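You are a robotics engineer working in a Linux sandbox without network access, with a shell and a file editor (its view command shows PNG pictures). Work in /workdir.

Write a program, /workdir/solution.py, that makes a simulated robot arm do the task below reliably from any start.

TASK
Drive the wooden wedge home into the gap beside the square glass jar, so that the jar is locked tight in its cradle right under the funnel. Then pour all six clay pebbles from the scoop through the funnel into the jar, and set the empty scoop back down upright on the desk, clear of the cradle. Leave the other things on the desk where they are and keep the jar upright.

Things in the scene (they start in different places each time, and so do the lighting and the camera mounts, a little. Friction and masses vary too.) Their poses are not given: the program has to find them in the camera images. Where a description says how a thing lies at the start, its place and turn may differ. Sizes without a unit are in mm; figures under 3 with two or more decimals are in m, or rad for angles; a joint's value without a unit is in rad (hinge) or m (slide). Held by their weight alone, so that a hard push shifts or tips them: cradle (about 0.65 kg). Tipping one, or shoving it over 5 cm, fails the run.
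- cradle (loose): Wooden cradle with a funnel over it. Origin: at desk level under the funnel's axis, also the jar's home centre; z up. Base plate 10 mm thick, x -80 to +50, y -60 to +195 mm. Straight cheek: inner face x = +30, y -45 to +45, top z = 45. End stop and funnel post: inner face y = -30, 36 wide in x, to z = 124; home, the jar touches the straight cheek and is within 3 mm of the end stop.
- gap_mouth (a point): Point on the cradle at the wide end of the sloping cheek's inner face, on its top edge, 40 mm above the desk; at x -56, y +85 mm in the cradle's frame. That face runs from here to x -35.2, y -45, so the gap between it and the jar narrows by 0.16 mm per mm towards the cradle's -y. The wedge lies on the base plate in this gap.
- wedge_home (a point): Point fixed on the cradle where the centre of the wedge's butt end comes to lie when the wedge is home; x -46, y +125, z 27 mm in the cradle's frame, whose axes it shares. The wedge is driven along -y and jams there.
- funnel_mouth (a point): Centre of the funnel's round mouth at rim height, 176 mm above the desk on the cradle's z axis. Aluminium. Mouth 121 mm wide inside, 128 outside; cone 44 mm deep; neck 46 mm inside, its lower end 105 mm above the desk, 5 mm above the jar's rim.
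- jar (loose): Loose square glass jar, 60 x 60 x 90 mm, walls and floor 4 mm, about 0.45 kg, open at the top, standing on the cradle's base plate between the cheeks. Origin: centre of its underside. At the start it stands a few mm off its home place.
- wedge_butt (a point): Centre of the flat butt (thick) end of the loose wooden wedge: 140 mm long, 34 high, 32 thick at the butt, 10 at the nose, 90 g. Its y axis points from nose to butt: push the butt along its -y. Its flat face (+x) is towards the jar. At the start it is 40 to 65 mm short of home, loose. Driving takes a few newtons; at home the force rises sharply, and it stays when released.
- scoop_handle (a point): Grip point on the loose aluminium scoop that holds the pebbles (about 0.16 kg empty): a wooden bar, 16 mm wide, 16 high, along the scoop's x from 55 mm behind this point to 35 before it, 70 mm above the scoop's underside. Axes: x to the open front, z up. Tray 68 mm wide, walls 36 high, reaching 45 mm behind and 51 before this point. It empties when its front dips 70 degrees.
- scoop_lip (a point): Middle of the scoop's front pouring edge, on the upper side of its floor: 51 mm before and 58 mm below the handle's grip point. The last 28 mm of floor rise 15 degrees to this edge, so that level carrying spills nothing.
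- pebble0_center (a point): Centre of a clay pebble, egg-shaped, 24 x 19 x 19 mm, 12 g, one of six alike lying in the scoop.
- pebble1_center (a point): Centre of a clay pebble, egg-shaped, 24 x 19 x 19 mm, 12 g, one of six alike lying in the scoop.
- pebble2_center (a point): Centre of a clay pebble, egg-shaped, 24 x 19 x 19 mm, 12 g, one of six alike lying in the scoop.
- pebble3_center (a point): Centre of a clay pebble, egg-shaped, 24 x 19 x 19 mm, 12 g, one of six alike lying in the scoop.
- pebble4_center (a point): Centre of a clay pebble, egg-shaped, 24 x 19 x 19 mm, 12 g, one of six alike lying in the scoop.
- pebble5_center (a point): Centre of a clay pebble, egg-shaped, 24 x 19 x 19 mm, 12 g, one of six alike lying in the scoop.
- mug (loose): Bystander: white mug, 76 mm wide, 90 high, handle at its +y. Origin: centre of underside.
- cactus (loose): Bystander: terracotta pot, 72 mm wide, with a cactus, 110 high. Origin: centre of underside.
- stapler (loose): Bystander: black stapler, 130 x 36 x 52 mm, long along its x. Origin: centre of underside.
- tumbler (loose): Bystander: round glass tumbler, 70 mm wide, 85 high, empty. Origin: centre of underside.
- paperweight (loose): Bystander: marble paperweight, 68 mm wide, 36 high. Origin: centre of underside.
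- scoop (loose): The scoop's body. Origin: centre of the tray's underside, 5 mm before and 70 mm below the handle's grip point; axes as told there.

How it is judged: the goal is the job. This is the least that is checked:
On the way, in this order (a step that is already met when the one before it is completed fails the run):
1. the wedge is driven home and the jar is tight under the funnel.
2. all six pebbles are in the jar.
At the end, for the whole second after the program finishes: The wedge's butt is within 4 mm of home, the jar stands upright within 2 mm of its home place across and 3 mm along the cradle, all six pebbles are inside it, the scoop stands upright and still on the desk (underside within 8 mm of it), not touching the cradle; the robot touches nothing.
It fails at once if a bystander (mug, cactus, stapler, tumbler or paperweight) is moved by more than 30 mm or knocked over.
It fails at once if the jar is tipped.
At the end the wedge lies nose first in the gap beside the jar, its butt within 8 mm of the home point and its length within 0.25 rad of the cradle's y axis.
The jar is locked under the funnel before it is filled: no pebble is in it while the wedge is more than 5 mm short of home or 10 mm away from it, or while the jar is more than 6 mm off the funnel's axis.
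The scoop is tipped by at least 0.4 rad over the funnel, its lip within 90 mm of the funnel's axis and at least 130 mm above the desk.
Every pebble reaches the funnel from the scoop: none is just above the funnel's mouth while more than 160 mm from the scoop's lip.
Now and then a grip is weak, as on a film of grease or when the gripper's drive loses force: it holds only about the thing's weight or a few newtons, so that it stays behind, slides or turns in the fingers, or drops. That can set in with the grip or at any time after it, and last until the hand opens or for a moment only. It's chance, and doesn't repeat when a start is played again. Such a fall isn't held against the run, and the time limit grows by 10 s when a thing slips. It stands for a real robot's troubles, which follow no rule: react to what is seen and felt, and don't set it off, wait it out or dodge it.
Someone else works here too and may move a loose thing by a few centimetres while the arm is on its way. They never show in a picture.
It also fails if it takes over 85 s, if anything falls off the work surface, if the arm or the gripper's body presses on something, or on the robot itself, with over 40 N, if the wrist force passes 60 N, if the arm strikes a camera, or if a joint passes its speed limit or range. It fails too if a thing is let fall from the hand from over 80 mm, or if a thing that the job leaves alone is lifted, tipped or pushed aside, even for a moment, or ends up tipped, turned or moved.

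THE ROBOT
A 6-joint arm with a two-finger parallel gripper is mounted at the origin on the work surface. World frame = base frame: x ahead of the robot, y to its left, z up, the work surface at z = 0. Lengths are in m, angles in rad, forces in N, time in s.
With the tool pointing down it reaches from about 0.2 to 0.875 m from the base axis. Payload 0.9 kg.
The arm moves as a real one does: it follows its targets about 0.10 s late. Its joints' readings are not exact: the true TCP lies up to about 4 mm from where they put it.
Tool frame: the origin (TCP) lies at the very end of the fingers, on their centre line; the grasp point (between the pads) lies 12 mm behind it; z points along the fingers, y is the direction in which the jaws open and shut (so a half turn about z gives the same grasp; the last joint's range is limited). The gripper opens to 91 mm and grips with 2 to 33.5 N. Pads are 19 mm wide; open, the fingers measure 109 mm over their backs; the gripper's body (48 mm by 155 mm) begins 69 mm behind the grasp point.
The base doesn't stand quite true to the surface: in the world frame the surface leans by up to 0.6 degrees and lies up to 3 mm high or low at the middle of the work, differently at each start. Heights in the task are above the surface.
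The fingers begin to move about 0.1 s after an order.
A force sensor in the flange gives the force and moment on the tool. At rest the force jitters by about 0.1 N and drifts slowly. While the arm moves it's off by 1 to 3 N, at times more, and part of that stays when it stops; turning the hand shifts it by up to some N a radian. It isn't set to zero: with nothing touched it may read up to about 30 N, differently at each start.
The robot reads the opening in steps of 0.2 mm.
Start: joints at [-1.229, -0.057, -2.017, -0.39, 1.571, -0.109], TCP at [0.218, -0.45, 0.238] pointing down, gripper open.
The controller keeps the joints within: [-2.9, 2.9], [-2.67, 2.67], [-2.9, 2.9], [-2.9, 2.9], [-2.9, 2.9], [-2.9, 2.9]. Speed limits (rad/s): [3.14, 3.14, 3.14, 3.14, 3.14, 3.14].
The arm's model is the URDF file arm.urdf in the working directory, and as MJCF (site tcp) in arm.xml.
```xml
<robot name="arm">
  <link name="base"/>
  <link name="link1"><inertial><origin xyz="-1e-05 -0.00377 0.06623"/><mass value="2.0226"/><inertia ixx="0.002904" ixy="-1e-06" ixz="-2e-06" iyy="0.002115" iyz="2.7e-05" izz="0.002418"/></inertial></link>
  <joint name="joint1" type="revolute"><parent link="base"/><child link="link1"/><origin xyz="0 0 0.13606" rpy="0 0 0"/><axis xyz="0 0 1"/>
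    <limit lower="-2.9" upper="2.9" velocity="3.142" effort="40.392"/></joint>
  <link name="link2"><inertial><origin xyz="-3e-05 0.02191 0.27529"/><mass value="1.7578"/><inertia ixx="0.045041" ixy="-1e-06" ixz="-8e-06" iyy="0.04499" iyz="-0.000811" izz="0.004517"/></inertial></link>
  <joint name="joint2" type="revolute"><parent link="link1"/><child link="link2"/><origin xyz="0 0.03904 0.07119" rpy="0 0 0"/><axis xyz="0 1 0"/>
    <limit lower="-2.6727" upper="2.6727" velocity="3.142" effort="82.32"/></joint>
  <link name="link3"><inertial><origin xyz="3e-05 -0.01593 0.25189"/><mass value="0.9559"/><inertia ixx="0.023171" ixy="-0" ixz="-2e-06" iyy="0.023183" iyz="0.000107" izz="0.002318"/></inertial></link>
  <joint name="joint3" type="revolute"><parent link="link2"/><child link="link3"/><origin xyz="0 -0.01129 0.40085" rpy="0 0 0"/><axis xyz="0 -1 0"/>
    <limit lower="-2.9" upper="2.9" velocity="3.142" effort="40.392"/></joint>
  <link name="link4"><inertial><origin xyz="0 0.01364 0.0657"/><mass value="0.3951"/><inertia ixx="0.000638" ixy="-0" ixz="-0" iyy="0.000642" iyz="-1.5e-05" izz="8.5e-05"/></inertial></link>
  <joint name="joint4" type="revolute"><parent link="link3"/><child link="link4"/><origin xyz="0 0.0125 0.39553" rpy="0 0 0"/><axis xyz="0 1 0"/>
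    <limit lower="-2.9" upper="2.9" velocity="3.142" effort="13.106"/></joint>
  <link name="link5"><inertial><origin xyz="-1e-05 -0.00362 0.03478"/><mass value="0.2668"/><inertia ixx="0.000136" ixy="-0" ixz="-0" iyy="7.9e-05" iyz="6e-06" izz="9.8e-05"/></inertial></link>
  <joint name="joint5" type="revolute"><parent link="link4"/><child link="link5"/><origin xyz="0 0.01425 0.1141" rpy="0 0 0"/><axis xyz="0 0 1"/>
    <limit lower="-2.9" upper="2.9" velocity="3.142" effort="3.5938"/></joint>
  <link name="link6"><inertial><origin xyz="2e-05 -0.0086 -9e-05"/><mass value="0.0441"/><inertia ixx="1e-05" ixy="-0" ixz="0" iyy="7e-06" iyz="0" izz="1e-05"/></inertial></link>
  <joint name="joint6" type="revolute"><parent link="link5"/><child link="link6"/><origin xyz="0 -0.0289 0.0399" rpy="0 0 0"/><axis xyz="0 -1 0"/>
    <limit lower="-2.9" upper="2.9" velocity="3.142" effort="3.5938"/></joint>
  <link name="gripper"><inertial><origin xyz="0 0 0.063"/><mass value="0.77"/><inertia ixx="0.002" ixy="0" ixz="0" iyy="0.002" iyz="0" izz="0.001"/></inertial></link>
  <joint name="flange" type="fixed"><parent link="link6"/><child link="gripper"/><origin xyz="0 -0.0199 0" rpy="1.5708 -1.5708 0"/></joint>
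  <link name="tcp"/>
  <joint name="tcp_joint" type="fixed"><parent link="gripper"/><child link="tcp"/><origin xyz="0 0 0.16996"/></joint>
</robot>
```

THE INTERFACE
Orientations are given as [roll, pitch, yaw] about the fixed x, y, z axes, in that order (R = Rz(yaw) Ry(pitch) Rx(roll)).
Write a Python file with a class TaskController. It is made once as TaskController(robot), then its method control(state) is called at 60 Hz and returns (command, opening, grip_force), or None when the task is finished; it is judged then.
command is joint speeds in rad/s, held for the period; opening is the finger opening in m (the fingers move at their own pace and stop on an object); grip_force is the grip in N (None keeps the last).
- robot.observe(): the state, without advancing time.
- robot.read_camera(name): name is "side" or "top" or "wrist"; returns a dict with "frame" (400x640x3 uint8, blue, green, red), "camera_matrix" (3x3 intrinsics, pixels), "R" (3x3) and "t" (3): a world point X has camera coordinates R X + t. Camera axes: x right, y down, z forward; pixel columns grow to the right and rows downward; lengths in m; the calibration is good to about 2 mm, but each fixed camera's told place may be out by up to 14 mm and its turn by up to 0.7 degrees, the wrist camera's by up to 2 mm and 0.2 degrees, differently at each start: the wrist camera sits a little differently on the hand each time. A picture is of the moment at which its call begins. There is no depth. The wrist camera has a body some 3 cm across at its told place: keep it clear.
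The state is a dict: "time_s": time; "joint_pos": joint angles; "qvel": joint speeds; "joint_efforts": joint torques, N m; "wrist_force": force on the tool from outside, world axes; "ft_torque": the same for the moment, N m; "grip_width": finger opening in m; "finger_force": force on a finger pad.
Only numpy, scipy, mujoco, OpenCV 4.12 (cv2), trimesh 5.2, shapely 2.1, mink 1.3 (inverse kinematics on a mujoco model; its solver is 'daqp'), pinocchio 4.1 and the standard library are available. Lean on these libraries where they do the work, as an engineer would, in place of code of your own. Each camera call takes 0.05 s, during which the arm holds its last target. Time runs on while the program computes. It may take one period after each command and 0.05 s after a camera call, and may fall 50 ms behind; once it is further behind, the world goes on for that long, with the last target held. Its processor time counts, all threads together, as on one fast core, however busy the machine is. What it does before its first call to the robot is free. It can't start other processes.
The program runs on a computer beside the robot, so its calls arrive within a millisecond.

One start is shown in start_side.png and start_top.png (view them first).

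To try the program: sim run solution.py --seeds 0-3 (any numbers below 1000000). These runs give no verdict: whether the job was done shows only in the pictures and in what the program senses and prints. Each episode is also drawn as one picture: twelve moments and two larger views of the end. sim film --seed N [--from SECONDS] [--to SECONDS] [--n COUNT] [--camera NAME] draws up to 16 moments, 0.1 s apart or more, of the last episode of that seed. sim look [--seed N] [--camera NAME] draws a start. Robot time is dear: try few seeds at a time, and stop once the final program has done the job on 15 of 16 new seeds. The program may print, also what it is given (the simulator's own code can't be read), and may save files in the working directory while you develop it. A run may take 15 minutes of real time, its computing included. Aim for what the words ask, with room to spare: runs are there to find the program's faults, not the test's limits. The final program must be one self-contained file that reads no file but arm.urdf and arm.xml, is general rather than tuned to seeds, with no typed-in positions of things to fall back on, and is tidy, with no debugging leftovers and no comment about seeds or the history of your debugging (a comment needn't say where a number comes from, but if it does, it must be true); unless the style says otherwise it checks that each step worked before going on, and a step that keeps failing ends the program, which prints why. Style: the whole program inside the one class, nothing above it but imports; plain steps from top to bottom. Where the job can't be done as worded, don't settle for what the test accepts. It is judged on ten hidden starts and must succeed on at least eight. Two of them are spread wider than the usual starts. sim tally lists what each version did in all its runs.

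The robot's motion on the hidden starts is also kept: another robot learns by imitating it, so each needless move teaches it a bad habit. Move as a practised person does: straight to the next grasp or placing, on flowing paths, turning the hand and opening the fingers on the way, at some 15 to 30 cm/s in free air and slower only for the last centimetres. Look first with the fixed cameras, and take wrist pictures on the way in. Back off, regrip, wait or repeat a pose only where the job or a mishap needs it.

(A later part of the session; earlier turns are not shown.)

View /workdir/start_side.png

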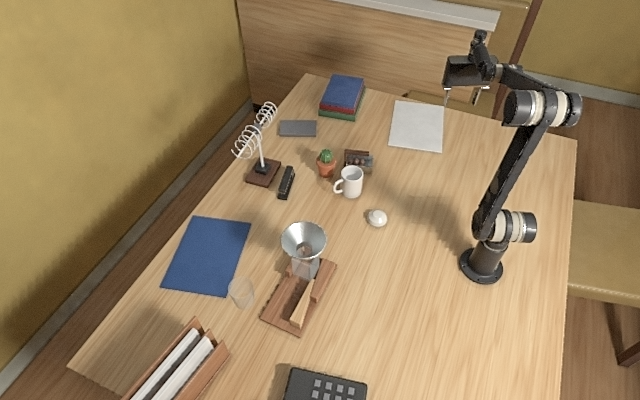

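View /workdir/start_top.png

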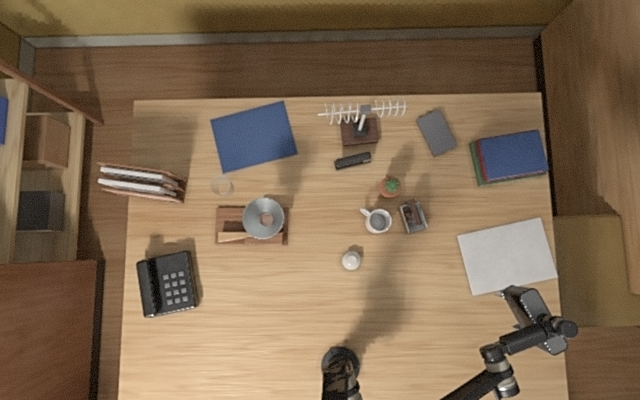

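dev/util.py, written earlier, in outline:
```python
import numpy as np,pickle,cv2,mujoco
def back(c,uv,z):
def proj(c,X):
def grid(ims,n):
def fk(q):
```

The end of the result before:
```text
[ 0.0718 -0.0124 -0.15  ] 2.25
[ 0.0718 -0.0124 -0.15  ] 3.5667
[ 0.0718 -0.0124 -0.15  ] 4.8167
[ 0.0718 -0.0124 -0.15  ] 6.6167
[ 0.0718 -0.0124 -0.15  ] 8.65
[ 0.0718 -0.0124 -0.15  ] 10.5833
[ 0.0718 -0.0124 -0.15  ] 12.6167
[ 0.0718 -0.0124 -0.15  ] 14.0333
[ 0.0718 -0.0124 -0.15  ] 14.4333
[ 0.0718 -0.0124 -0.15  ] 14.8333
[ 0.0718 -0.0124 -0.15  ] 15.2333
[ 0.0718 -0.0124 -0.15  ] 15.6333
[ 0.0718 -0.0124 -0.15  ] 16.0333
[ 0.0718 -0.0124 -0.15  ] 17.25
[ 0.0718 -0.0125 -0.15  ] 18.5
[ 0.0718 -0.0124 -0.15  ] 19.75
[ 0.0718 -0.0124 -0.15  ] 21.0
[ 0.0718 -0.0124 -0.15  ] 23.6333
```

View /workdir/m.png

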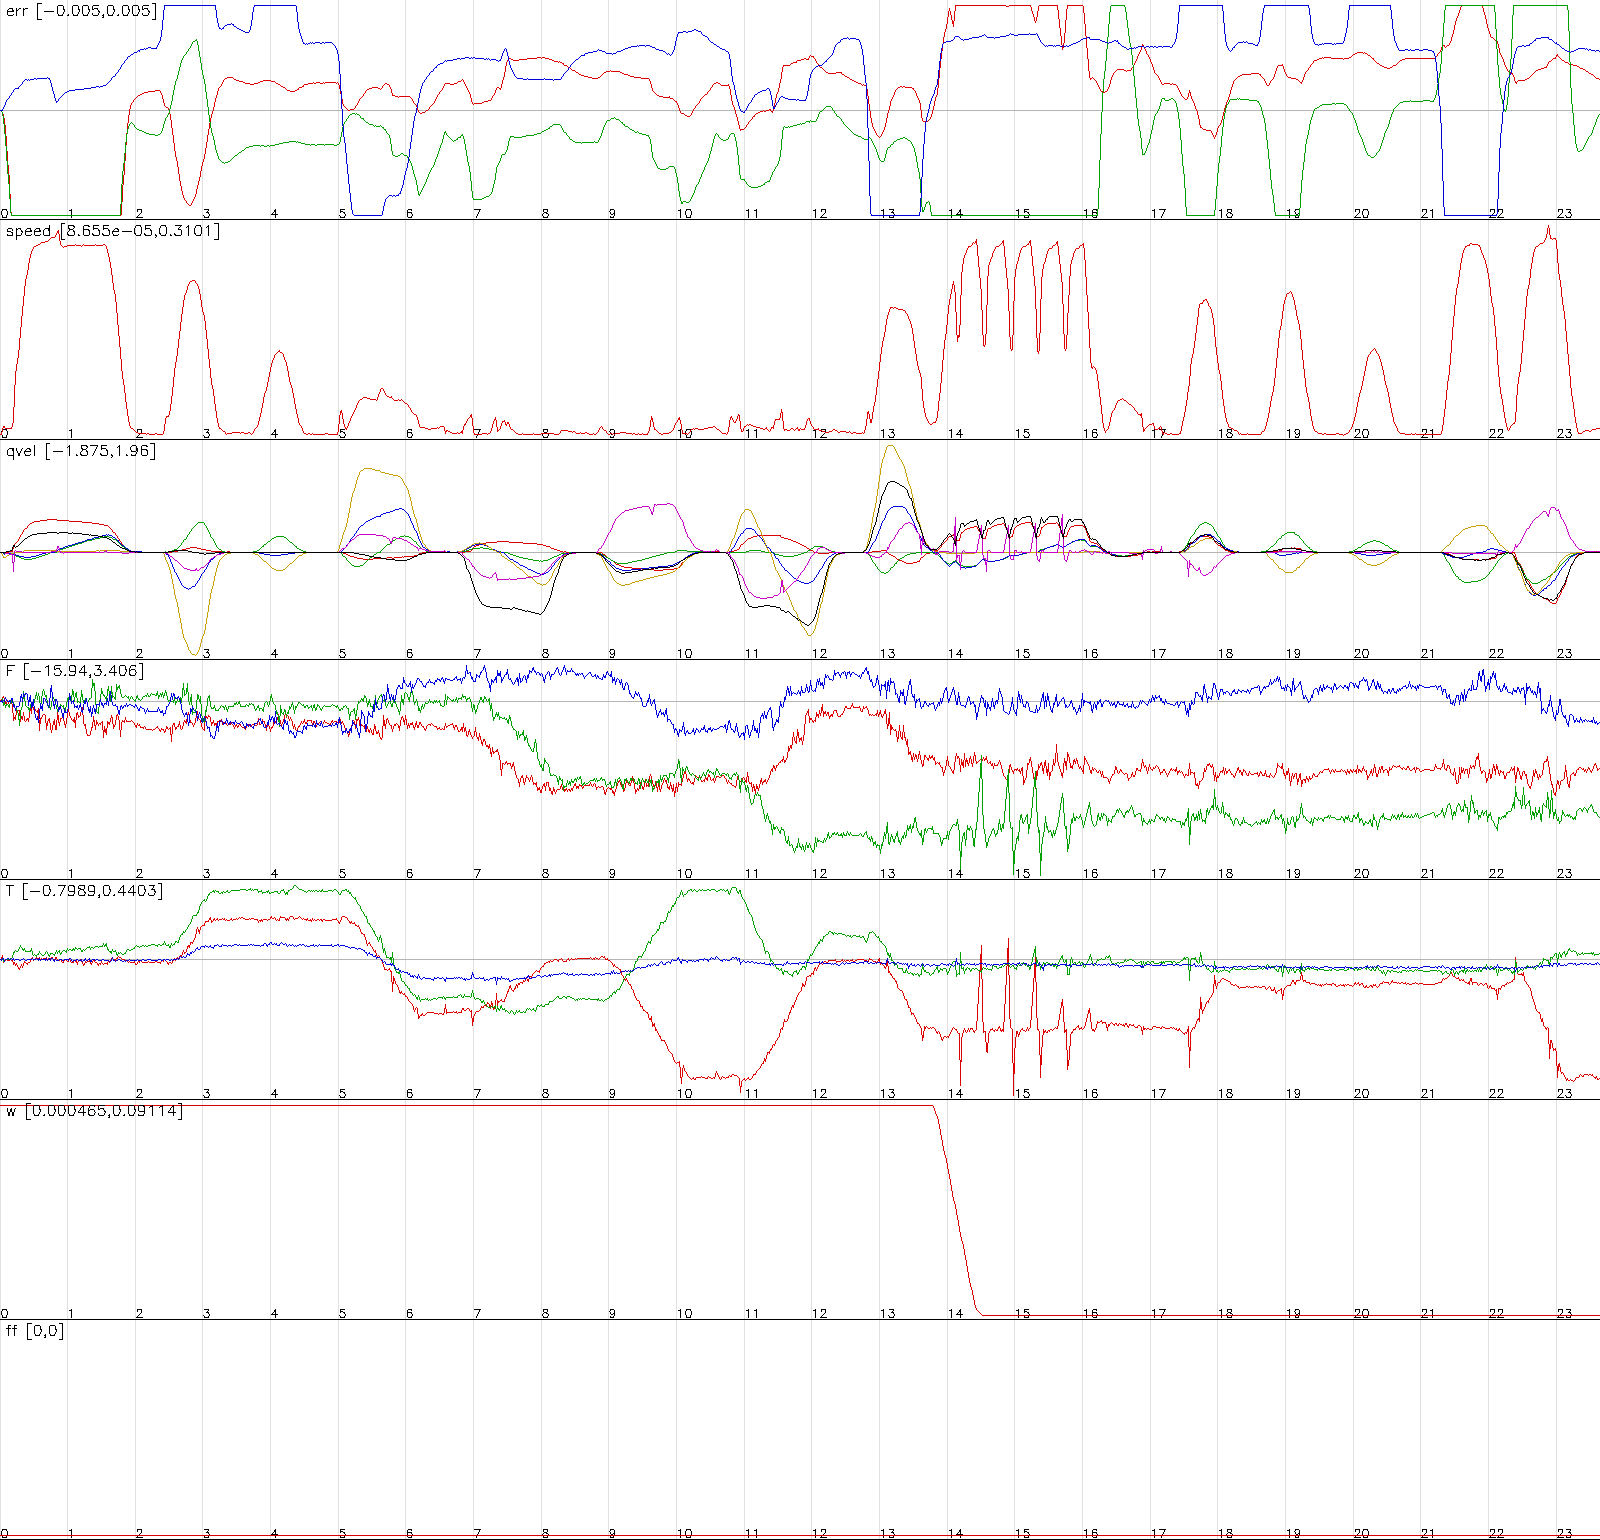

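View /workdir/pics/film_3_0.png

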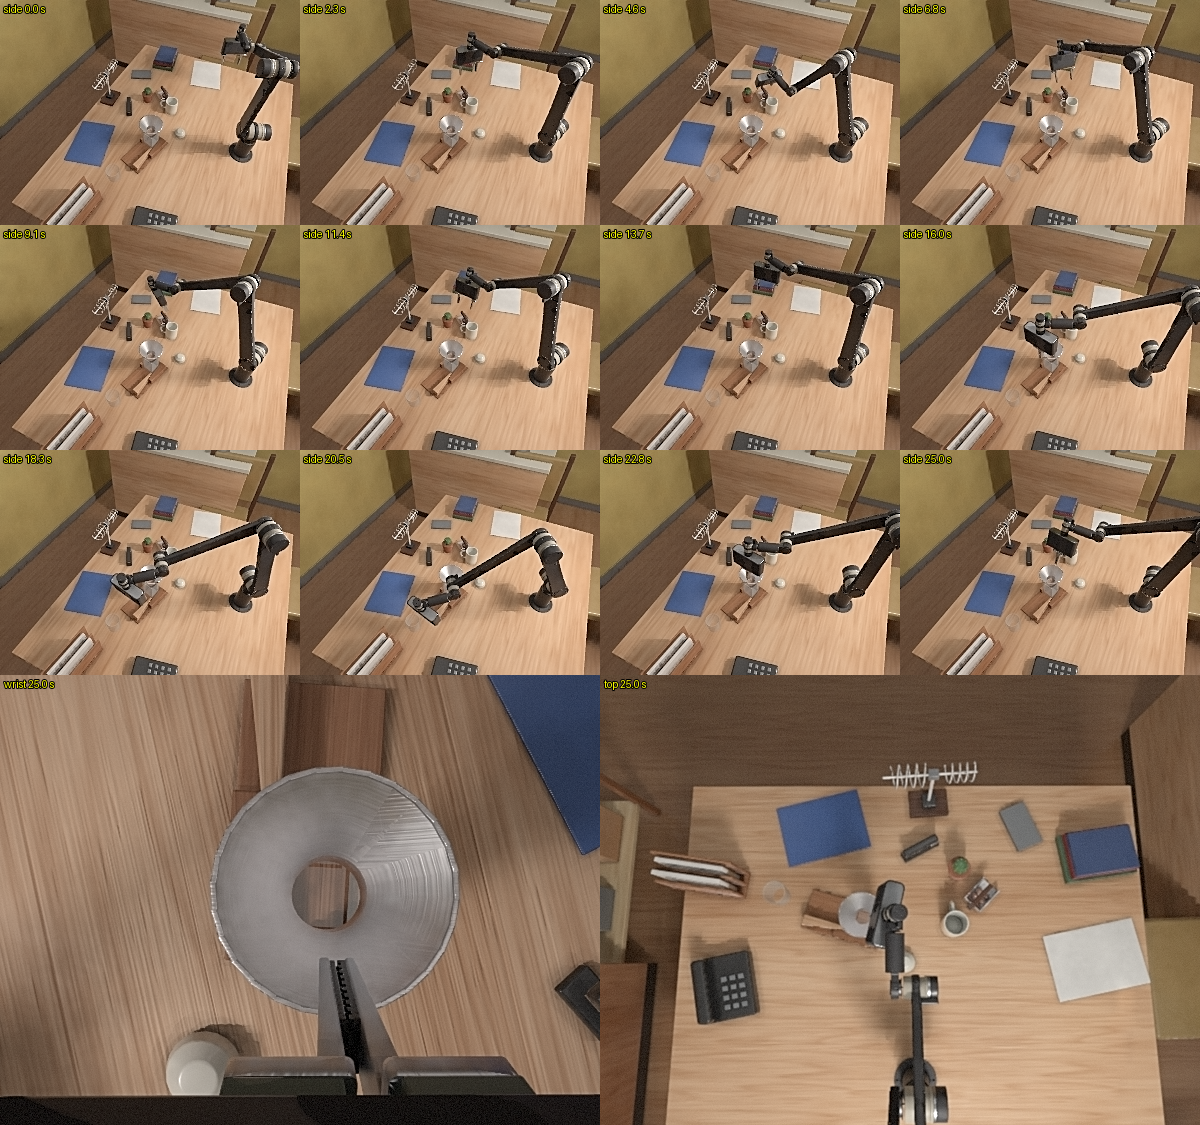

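```bash
cd /workdir/dev; cat > ident.py <<'E'
from util import *
np.set_printoptions(precision=3,suppress=True,linewidth=160)
log,pics=pickle.load(open('../data/expl.pkl','rb'))
A=lambda k:np.array([l[k] for l in log]);t=A('time_s');k=np.round(t*60).astype(int)
N=k[-1]+1;u=np.zeros((N,6));u[k[1:]]=np.diff(A('qc'),axis=0)*60
v=A('qvel')
for j in (0,2,5):
    sel=k>20;X=np.array([u[k[sel]-d,j] for d in range(1,16)]).T
    h=np.linalg.lstsq(X,v[sel,j],rcond=None)[0];print(j,h,h.sum(),np.std(X@h-v[sel,j]))
    if j==0:h0=h
for nm,c in dict(none=[1,1,1,1,0,0,0,1,1,1,1],sym=[1,1,1,2.5,0,0,0,2.5,1,1,1],sym2=[1,1,1.5,2,0,0,0,2,1.5,1,1],pre=[1,1,1.75,1.75,0,0,0,1.75,1.75,1,1],post=[1,1,1,1,0,0,0,2.5,2,1.5,1]).items():
    print(nm,np.convolve(np.r_[np.ones(20),c,np.ones(20)],h0)[20:38])
# file holder / antenna
d=pickle.load(open('../data/start_0.pkl','rb'))
cv2.imwrite('../m.png',np.hstack([up(d['top']['frame'],1.5),up(d['side']['frame'],1.5)]))
import mink
from scipy.spatial.transform import Rotation as Rot
c=mink.Configuration(m);task=mink.FrameTask('tcp','site',1,.3)
def ik(p):
    c.update(np.array([np.arctan2(p[1],p[0]),.2,-1.8,-.4,1.57,np.arctan2(p[1],p[0])-p[3]]))
    for f in np.r_[np.linspace(0,1,15),1,1,1]:
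        task.set_target(mink.SE3.from_rotation_and_translation(mink.SO3.from_matrix(Rot.from_euler('ZYX',[p[3],p[4]*f,np.pi]).as_matrix()),np.array(p[:3])))
        c.integrate_inplace(mink.solve_ik(c,[task],1,'daqp',damping=1e-6),1)
    return c.q
for lean in (.17,.26,.35):
  out=[]
  for x in (.38,.5,.62):
    for y in (.05,.17,.3):
      for yaw in (-.5,0,.5):
        R=Rot.from_euler('z',yaw).as_matrix();p=np.array([x,y,0])+R@[-.046,.133,.022]
        ik([*p,yaw+np.pi/2,lean]);b=c.data.body('link4');ax=b.xmat.reshape(3,3)
        P=np.vstack([b.xpos+np.outer(np.linspace(-.1,.03,14),ax[:,1]),b.xpos+np.outer(np.linspace(0,.15,10),ax[:,2])])
        r=np.maximum(np.hypot(P[:,0]-x,P[:,1]-y)-.064,0)
        out.append((np.hypot(r,P[:,2]-.176).min()-.036,x,y,yaw))
  print(lean,np.array(sorted(out)[:4]))
for x,y in ((.38,.05),(.45,.3),(.6,.25),(.6,.05)):
  for s in (1,-1):
    az=np.arctan2(y,x);h=az+np.pi/2;T=1.33
    R=Rot.from_euler('ZY',[h,T]).as_matrix();p=np.array([x,y,.19])+R@[-.051,0,.04]
    print(x,y,s,ik([*p,h if s>0 else h-np.pi,s*T]),c.data.body('link4').xpos,c.data.body('link6').xpos)
E
python ident.py
```

View /workdir/m.png

```text
0 [-0.189  0.157  0.297 -0.     0.171  0.279  0.021  0.062  0.109 -0.022  0.033  0.062 -0.015  0.011  0.029] 1.0056396206759062 0.009501273292262021
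2 [-0.195  0.228  0.334 -0.075  0.191  0.249 -0.081  0.101  0.166 -0.087  0.042  0.101 -0.057  0.009  0.071] 0.9974418787477938 0.007621189676887156
5 [-0.193  0.327  0.334 -0.049  0.079  0.285 -0.078 -0.032  0.154 -0.029  0.037  0.117 -0.023  0.01   0.06 ] 1.0018608039950752 0.008509157295075892
none [1.006 1.006 1.006 1.006 1.194 1.037 0.74  0.552 0.538 0.557 0.535 0.644 0.814 0.857 0.886 0.932 0.925 0.947]
sym [1.006 1.006 1.006 0.723 1.43  1.482 0.739 0.525 1.192 1.033 0.627 1.064 1.199 0.939 1.072 1.073 0.908 1.041]
sym2 [1.006 1.006 0.911 0.896 1.5   1.334 0.825 0.673 0.89  0.984 0.799 0.913 1.173 1.082 1.013 1.063 0.983 0.998]
pre [1.006 1.006 0.864 0.982 1.535 1.259 0.868 0.747 0.74  0.959 0.885 0.837 1.16  1.154 0.983 1.057 1.02  0.977]
post [1.006 1.006 1.006 1.006 1.194 1.037 0.74  0.269 0.586 1.065 0.91  1.049 1.403 1.253 1.138 1.168 1.031 1.029]
0.17 [[ 0.045  0.5    0.05  -0.5  ]
 [ 0.045  0.38   0.3    0.   ]
 [ 0.046  0.38   0.05  -0.5  ]
 [ 0.046  0.62   0.05  -0.5  ]]
0.26 [[ 0.05   0.62   0.05  -0.5  ]
 [ 0.05   0.5    0.3    0.   ]
 [ 0.051  0.38   0.17   0.   ]
 [ 0.051  0.5    0.05  -0.5  ]]
0.35 [[ 0.054  0.38   0.17   0.   ]
 [ 0.054  0.5    0.3    0.   ]
 [ 0.055  0.62   0.05  -0.5  ]
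 [ 0.056  0.5    0.05  -0.5  ]]
0.38 0.05 1 [ 0.568  0.039 -1.985  0.591  0.495 -0.472] [0.291 0.234 0.434] [0.352 0.259 0.294]
0.38 0.05 -1 [ 0.568  0.039 -1.985  0.591  0.495  2.669] [0.291 0.234 0.434] [0.352 0.259 0.294]
0.45 0.3 1 [ 0.912  0.341 -1.652  0.492  0.401 -0.617] [0.271 0.416 0.423] [0.333 0.476 0.294]
0.45 0.3 -1 [ 0.912  0.341 -1.652  0.492  0.401  2.524] [0.271 0.416 0.423] [0.333 0.476 0.294]
0.6 0.25 1 [ 0.669  0.562 -1.346  0.495  0.363 -0.704] [0.436 0.395 0.415] [0.519 0.445 0.294]
0.6 0.25 -1 [ 0.669  0.562 -1.346  0.495  0.363  2.438] [0.436 0.395 0.415] [0.519 0.445 0.294]
0.6 0.05 1 [ 0.377  0.463 -1.49   0.486  0.378 -0.667] [0.493 0.238 0.419] [0.582 0.26  0.294]
0.6 0.05 -1 [ 0.377  0.463 -1.49   0.486  0.378  2.474] [0.493 0.238 0.419] [0.582 0.26  0.294]
```

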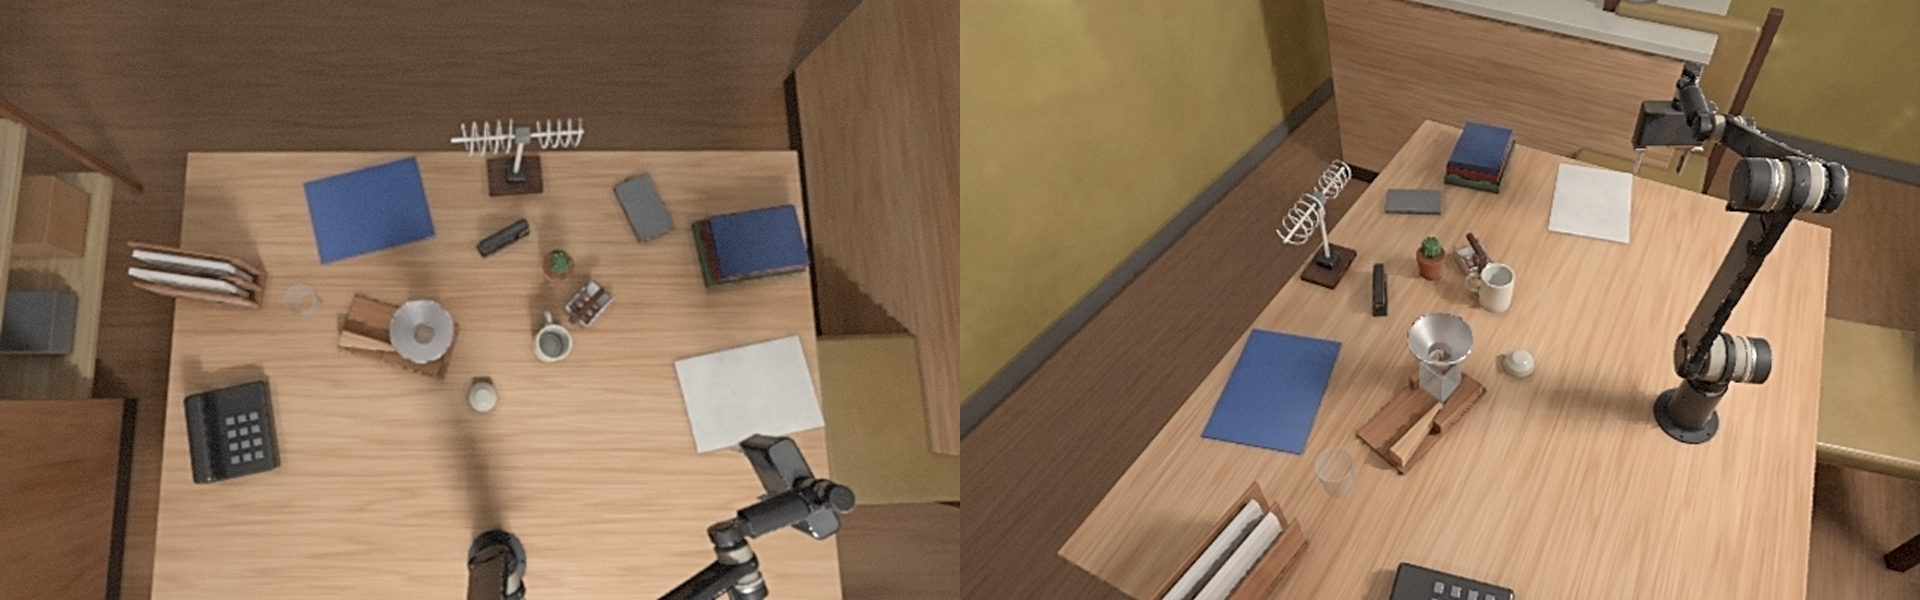

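```bash
cd /workdir/dev; cat > vis.py <<'E'
import itertools
import cv2, numpy as np
class V:
    def __init__(self):
        self.build_models()

    @staticmethod
    def line(a, b, top, bottom, cue, n):
        """Probes along an edge from a to b (mm), the thing lying to its left."""
        a, b = np.array(a, float), np.array(b, float)
        along = (b - a) / np.linalg.norm(b - a)
        return [[*(a + (b - a) * (i + .5) / n) / 1e3, top / 1e3, bottom / 1e3, along[1], -along[0], *cue]
                for i in range(n)]

    @staticmethod
    def ring(radius, z, cue, n):
        return [[radius / 1e3 * np.cos(a), radius / 1e3 * np.sin(a), z / 1e3, z / 1e3, np.cos(a), np.sin(a), *cue]
                for a in np.arange(n) * 2 * np.pi / n]

    def build_models(self):
        line, ring = self.line, self.ring
        metal, plate, dark, pale = (0, -4), (-2.5, 2.5), (-2, 1), (3, 0)
        self.cradle_model = np.array(
            ring(64, 176, metal, 40)
            + line((50, -60), (50, 195), 10, 0, plate, 24) + line((50, 195), (-80, 195), 10, 0, plate, 24)
            + line((-80, 195), (-80, -60), 10, 0, plate, 24) + line((-80, -60), (50, -60), 10, 0, plate, 8))
        self.wedge_model = np.array(
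            line((16, -100), (16, 0), 17, 17, pale, 16) + line((16, 0), (-16, 0), 17, 17, pale, 16)
            + line((-16, 0), (-.3, -100), 17, 17, pale, 16))
        self.scoop_model = np.array(
            line((-45, -34), (51, -34), -34, -34, metal, 16) + line((51, 34), (-45, 34), -34, -34, metal, 16)
            + line((-45, 34), (-45, 12), -34, -34, metal, 6) + line((-45, -12), (-45, -34), -34, -34, metal, 6)
            + line((51, -30), (51, 30), -58, -58, metal, 12)
            + line((-55, -8), (35, -8), 8, -8, dark, 14) + line((35, 8), (-55, 8), 8, -8, dark, 14)
            + line((35, -7), (35, 7), 8, -8, dark, 5) + line((-55, 7), (-55, -7), 8, -8, dark, 5))

    @staticmethod
    def turn(yaw, pitch=0.):
        cy, sy, cp, sp = np.cos(yaw), np.sin(yaw), np.cos(pitch), np.sin(pitch)
        return np.stack([cy * cp, -sy, cy * sp, sy * cp, cy, sy * sp, -sp + 0 * cy, 0 * cy, cp + 0 * cy], -1).reshape(*np.shape(yaw), 3, 3)

    def prepare(self, view, width=None):
        log = cv2.LUT(view['frame'], np.log(np.arange(256, dtype=np.float32) + 10))
        view['cues'] = cv2.transform(log, np.array([[.3, .4, .3], [-1, 0, 1]], np.float32))
        view['P'] = view['camera_matrix'] @ np.c_[view['R'], view['t']]
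        view['eye'] = -view['R'].T @ view['t']
        view['blurred'] = {}
        view['hidden'] = None
        if width is not None:
            m = np.zeros((400, 640), np.uint8)
            tool = view['tool']
            for s in (-1, 1):
                pts = [(x, s * (width / 2 + y), z) for x, y, z in
                       [(.012,-.002,.002),(-.012,-.002,.002),(.012,.009,.002),(-.012,.009,.002),(.018,-.002,-.075),(-.018,-.002,-.075),(.018,.016,-.075),(-.018,.016,-.075)]]
                uv = self.project(view, np.array(pts) @ tool[1].T + tool[0])
                cv2.fillConvexPoly(m, cv2.convexHull(uv.astype(np.int32)), 1)
            m[338:] = 1
            view['hidden'] = m > 0
        return view

    @staticmethod
    def project(view, points):
        p = points @ view['P'][:, :3].T + view['P'][:, 3]
        return p[..., :2] / p[..., 2:]

    def score(self, view, model, poses, reach, gain=1., detail=False):
        """Edge agreement, -1 to 1, of the model at each pose, probing `reach` to either side of its edges."""
        mid = poses[len(poses) // 2]
        pixel = np.linalg.norm(view['eye'] - mid[:3]) / view['camera_matrix'][0, 0]
        reach = max(reach, pixel)
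        sigma = max(.7, round(reach / pixel * .6))
        if sigma not in view['blurred']:
            img = cv2.GaussianBlur(view['cues'], (0, 0), sigma)
            if view['hidden'] is not None:
                img[view['hidden']] = np.nan
            view['blurred'][sigma] = img
        eye = (view['eye'] - mid[:3]) @ self.turn(mid[3], mid[4])
        facing = ((eye[:2] - model[:, :2]) * model[:, 4:6]).sum(1) > 0
        z = np.where(facing, model[:, 3], model[:, 2])
        probes = np.vstack([np.c_[model[:, :2] + s * reach * model[:, 4:6], z, np.ones(len(z))] for s in (-1, 1)])
        M = view['P'][:, :3] @ np.concatenate([self.turn(poses[:, 3], poses[:, 4]), poses[:, :3, None]], 2)
        M[:, :, 3] += view['P'][:, 3]
        u, v, w = (M.transpose(1, 0, 2).astype(np.float32) @ probes.T.astype(np.float32))
        seen = cv2.remap(view['blurred'][sigma], u / w, v / w, cv2.INTER_LINEAR, borderValue=(np.nan,) * 2)
        n = len(model)
        step = (seen[:, :n] - seen[:, n:]) * model[:, 6:].astype(np.float32)
        agree = np.tanh(gain * (step[..., 0] + step[..., 1]))
        if detail: return agree, (u/w)[0], (v/w)[0]
        ok = np.isfinite(agree)
        return np.where(ok, agree, 0).sum(1) / np.maximum(ok.sum(1), .6 * n)

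    def fit(self, view, model, pose, spans, step, lever):
        """Best pose within +-spans of `pose`: a grid of the given step, then ever finer ones."""
        unit = np.array([1, 1, 1, 1 / lever, 1 / lever])
        axes = [np.arange(-int(s / d), int(s / d) + 1) * d for s, d in zip(spans, unit * step)]
        grid = np.stack(np.meshgrid(*axes, indexing='ij'), -1).reshape(-1, 5)
        around = np.array(list(itertools.product(*[(-1, 0, 1) if s else (0,) for s in spans]))) * unit
        pixel = np.linalg.norm(view['eye'] - pose[:3]) / view['camera_matrix'][0, 0]
        poses = pose + grid
        pose = poses[np.argmax(self.score(view, model, poses, .7 * step))]
        while step > .25 * pixel:
            step *= .6
            for _ in range(2):
                poses = pose + around * step
                pose = poses[np.argmax(self.score(view, model, poses, step, .6))]
        return pose, self.score(view, model, pose[None], 1.5 * pixel, 2)[0]

    def blobs(self, view, z, inner, outer, count):
        cell = .01
        x, y = np.meshgrid(np.arange(.0, .95, cell), np.arange(-.85, .85, cell), indexing='ij')
        uv = self.project(view, np.stack([x, y, x * 0 + z], -1)).astype(np.float32)
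        red = cv2.remap(cv2.blur(view['cues'], (3, 3)), uv, None, cv2.INTER_LINEAR, borderMode=cv2.BORDER_REPLICATE)[..., 1]
        r = np.hypot(x, y)
        ok = (r > .2) & (r < .8)
        grey = np.clip(np.median(red[ok]) - red, 0, .4)
        blob = cv2.GaussianBlur(grey, (0, 0), inner / cell) - cv2.GaussianBlur(grey, (0, 0), outer / cell)
        peak = ok & (blob == cv2.dilate(blob, np.ones((5, 5))))
        order = np.argsort(-blob[peak])[:count]
        return np.c_[x[peak], y[peak]][order]

    def find_cradle(self, view):
        res=[]
        for xy in self.blobs(view, .176, .035, .07, 10):
            res.append(self.fit(view, self.cradle_model[:40], np.r_[xy, 0, 0, 0], [.04,.04,0,0,0], .008, .15))
        res.sort(key=lambda r:-r[1])
        out=[self.fit(view, self.cradle_model, p, [.005,.005,0,np.pi,0], .006, .15) for p,s in res[:3]]
        return sorted(out,key=lambda r:-r[1])

    def find_scoop(self, view):
        res=[]
        for xy in self.blobs(view, .03, .025, .05, 14):
            res.append(self.fit(view, self.scoop_model, np.r_[xy, .07, 0, 0], [.025,.025,0,np.pi,0], .008, .04))
        res.sort(key=lambda r:-r[1])
        return res

def draw(v,view,model,pose,im,f,o=(0,0)):
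    a,u,w=v.score(view,model,pose[None],0,2,True);n=len(model)
    for i in range(n):
        x=((u[i]+u[i+n])/2+.5-o[0])*f;y=((w[i]+w[i+n])/2+.5-o[1])*f
        c=(255,0,0) if np.isnan(a[0,i]) else (0,255,0) if a[0,i]>.3 else (0,0,255)
        if abs(x)<1e4 and abs(y)<1e4: cv2.circle(im,(int(x),int(y)),1,c,-1)
E
cat > t1.py <<'E'
from util import *;from vis import *;import time,sys
cv2.setNumThreads(1)
np.set_printoptions(precision=3,suppress=True,linewidth=160)
v=V();c0=pickle.load(open('../data/start_0.pkl','rb'))['top'];ims=[]
for i in range(5,25):
    c=v.prepare(dict(c0,frame=cv2.imread(f'../pics/look_{i}.png')))
    t=time.time();a=v.find_cradle(c);t1=time.time();b=v.find_scoop(c);t2=time.time()
    p=b[0][0];f=v.fit(c,v.scoop_model,p+[0,0,0,np.pi,0],[.02,.02,0,.3,0],.004,.05)
    print(i-1,a[0][0][[0,1,3]],np.array([x[1] for x in a]),p[[0,1,3]],np.array([x[1] for x in b[:3]]),'flip %.2f'%f[1],'%.2f %.2f'%(t1-t,t2-t1))
    im=up(c['frame'][130:290,180:490],1.55);draw(v,c,v.cradle_model,a[0][0],im,1.55,(180,130));draw(v,c,v.scoop_model,p,im,1.55,(180,130));ims.append(im)
cv2.imwrite('../m.png',grid(ims,4))
E
python t1.py
cat > t2.py <<'E'
from util import *;from vis import *;import time,sys
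cv2.setNumThreads(1)
np.set_printoptions(precision=4,suppress=True,linewidth=160)
v=V();log,pics=pickle.load(open('../data/expl.pkl','rb'));ims=[]
for i,c in enumerate(pics):
    if 'state' not in c or i in(8,9,10):continue
    c['tool']=fk(c['state']['joint_pos']);t=time.time();v.prepare(c,c['state']['grip_width']);im=up(c['frame'][:,120:520],1.6)
    if i<8:
        p,s=v.fit(c,v.scoop_model,np.array([.56,-.21,.07,-.7,0]),[.05,.05,0,.5,0],.007,.05)
        p,s=v.fit(c,v.scoop_model,p,[1e-4]*4+[0],.003,.05);print(i,p,s,time.time()-t);draw(v,c,v.scoop_model,p,im,1.6,(120,0))
    else:
        p,s=v.fit(c,v.cradle_model,np.array([.49,.15,0,-.2,0]),[.05,.05,0,.3,0],.007,.15)
        p,s=v.fit(c,v.cradle_model,p,[1e-4]*4+[0],.003,.15)
        w=np.r_[p[:3]+v.turn(p[3])@[-.05,.16,.027],p[3:]]
        w,s2=v.fit(c,v.wedge_model,w,[.045,.045,0,.2,0],.004,.08)
        print(i,p,s,(w-p)[:3]@v.turn(p[3]),w[3]-p[3],s2,time.time()-t);draw(v,c,v.cradle_model,p,im,1.6,(120,0));draw(v,c,v.wedge_model,w,im,1.6,(120,0))
    e=cv2.Canny(up(c['hidden'][:,120:520].astype(np.uint8)*255,1.6),100,200);im[e>0]=(0,255,255)
    if i in (0,2,3,4,11,12,14,15,16):ims.append(im)
cv2.imwrite('../m2.png',grid(ims,3))
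E
python t2.py
```

View /workdir/m2.png

```text
4 [ 0.595  0.09  -0.305] [0.73  0.473 0.332] [ 0.542 -0.136  2.303] [0.722 0.562 0.447] flip 0.47 0.04 0.09
5 [ 0.573  0.183 -0.165] [0.734 0.345 0.297] [ 0.595 -0.201 -2.4  ] [0.695 0.563 0.522] flip 0.54 0.03 0.08
6 [0.623 0.202 0.169] [0.562 0.326 0.313] [ 0.461 -0.347 -0.241] [0.688 0.48  0.46 ] flip 0.60 0.03 0.08
7 [ 0.5    0.044 -0.218] [0.758 0.314 0.239] [ 0.649 -0.069 -1.961] [0.537 0.512 0.386] flip 0.46 0.03 0.08
8 [0.609 0.256 0.069] [0.612 0.389 0.364] [ 0.549 -0.071 -2.456] [0.78  0.502 0.496] flip 0.62 0.03 0.08
9 [0.618 0.11  0.139] [0.618 0.475 0.389] [ 0.659 -0.189  2.538] [0.83  0.565 0.527] flip 0.57 0.03 0.08
10 [ 0.584  0.044 -0.309] [0.642 0.318 0.295] [ 0.523 -0.252  2.626] [0.838 0.547 0.475] flip 0.59 0.03 0.08
11 [ 0.544  0.139 -0.302] [0.865 0.47  0.21 ] [ 0.602 -0.181  0.128] [0.701 0.565 0.496] flip 0.62 0.03 0.07
12 [ 0.488  0.046 -0.251] [0.638 0.393 0.373] [ 0.567 -0.097 -2.767] [0.807 0.527 0.453] flip 0.58 0.03 0.08
13 [ 0.557  0.018 -0.191] [0.669 0.419 0.328] [ 0.657 -0.255  0.856] [0.836 0.546 0.512] flip 0.67 0.03 0.08
14 [0.513 0.208 0.141] [0.753 0.397 0.227] [ 0.527 -0.14   2.119] [0.649 0.481 0.457] flip 0.49 0.03 0.07
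15 [ 0.577  0.055 -0.333] [0.615 0.385 0.279] [ 0.735 -0.044 -1.735] [0.499 0.474 0.405] flip 0.45 0.03 0.07
16 [ 0.604 -0.014 -0.107] [0.665 0.289 0.213] [ 0.509 -0.368  2.117] [0.527 0.483 0.464] flip 0.43 0.03 0.07
17 [ 0.604 -0.052 -0.151] [0.698 0.262 0.243] [ 0.442 -0.262  1.072] [0.587 0.499 0.47 ] flip 0.36 0.03 0.07
18 [ 0.536  0.147 -0.355] [0.633 0.358 0.34 ] [ 0.5   -0.287 -2.674] [0.724 0.57  0.553] flip 0.62 0.03 0.07
19 [ 0.501  0.254 -0.311] [0.583 0.321 0.281] [ 0.528 -0.39   1.167] [0.812 0.583 0.494] flip 0.57 0.03 0.07
20 [ 0.55   0.235 -0.071] [0.59  0.293 0.265] [ 0.629 -0.262  1.816] [0.631 0.527 0.479] flip 0.34 0.03 0.07
21 [ 0.506  0.109 -0.505] [0.401 0.39  0.351] [ 0.649 -0.151 -3.048] [0.453 0.451 0.414] flip 0.40 0.03 0.08
22 [0.492 0.188 0.075] [0.753 0.389 0.241] [ 0.522 -0.302 -2.254] [0.832 0.543 0.501] flip 0.65 0.03 0.07
23 [ 0.566  0.17  -0.294] [0.772 0.458 0.32 ] [ 0.478 -0.091 -1.584] [0.722 0.569 0.525] flip 0.59 0.03 0.07
0 [ 0.5614 -0.2135  0.0732 -0.7644  0.    ] 0.8094200783587516 0.0454707145690918
1 [ 0.5616 -0.2135  0.0712 -0.7653  0.    ] 0.8326129688936121 0.040587663650512695
2 [ 0.5617 -0.2139  0.0694 -0.77    0.    ] 0.8059314182826451 0.04796409606933594
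3 [ 0.5614 -0.214   0.0735 -0.766   0.    ] 0.7150396793446643 0.041513919830322266
4 [ 0.5626 -0.2163  0.0713 -0.7489  0.    ] 0.5405111109956782 0.04728388786315918
5 [ 0.5625 -0.2157  0.0705 -0.763   0.    ] 0.8117786163979388 0.04065966606140137
6 [ 0.5662 -0.2154  0.07   -0.7702  0.    ] 0.729842814993351 0.039501190185546875
7 [ 0.5635 -0.2165  0.0702 -0.7706  0.    ] 0.7019255617831616 0.03143787384033203
11 [ 0.4847  0.1501  0.0013 -0.3067  0.    ] 0.48880483749064996 [-0.0588  0.1864  0.027 ] 0.023404800000000003 0.9950111758324408 0.05652451515197754
12 [ 0.4865  0.1561  0.0083 -0.2985  0.    ] 0.700514701947774 [-0.0573  0.1821  0.027 ] 0.012959999999999972 0.9965018431345621 0.042069196701049805
13 [ 0.4862  0.1565  0.0083 -0.2982  0.    ] 0.7091875076293945 [-0.0569  0.1824  0.027 ] 0.011088000000000042 0.9961845874786377 0.040993690490722656
14 [ 0.4857  0.1514  0.0044 -0.2981  0.    ] 0.6763512293497721 [-0.0572  0.1859  0.027 ] 0.01153280000000001 0.9904202620188395 0.043889522552490234
15 [ 0.4866  0.1507  0.0055 -0.2864  0.    ] 0.6020041041904025 [-0.0554  0.187   0.027 ] -0.033792000000000044 0.7915940549638537 0.04712080955505371
16 [ 0.4934  0.1403 -0.0059 -0.2895  0.    ] 0.4578177134195964 [-0.0168  0.2203  0.027 ] 0.05419904000000009 0.5750977993011475 0.05652809143066406
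19 [ 0.485   0.1524  0.0034 -0.2962  0.    ] 0.44893607743289493 [-0.057   0.1891  0.027 ] 0.013324800000000026 0.9392712034028152 0.05557656288146973
```

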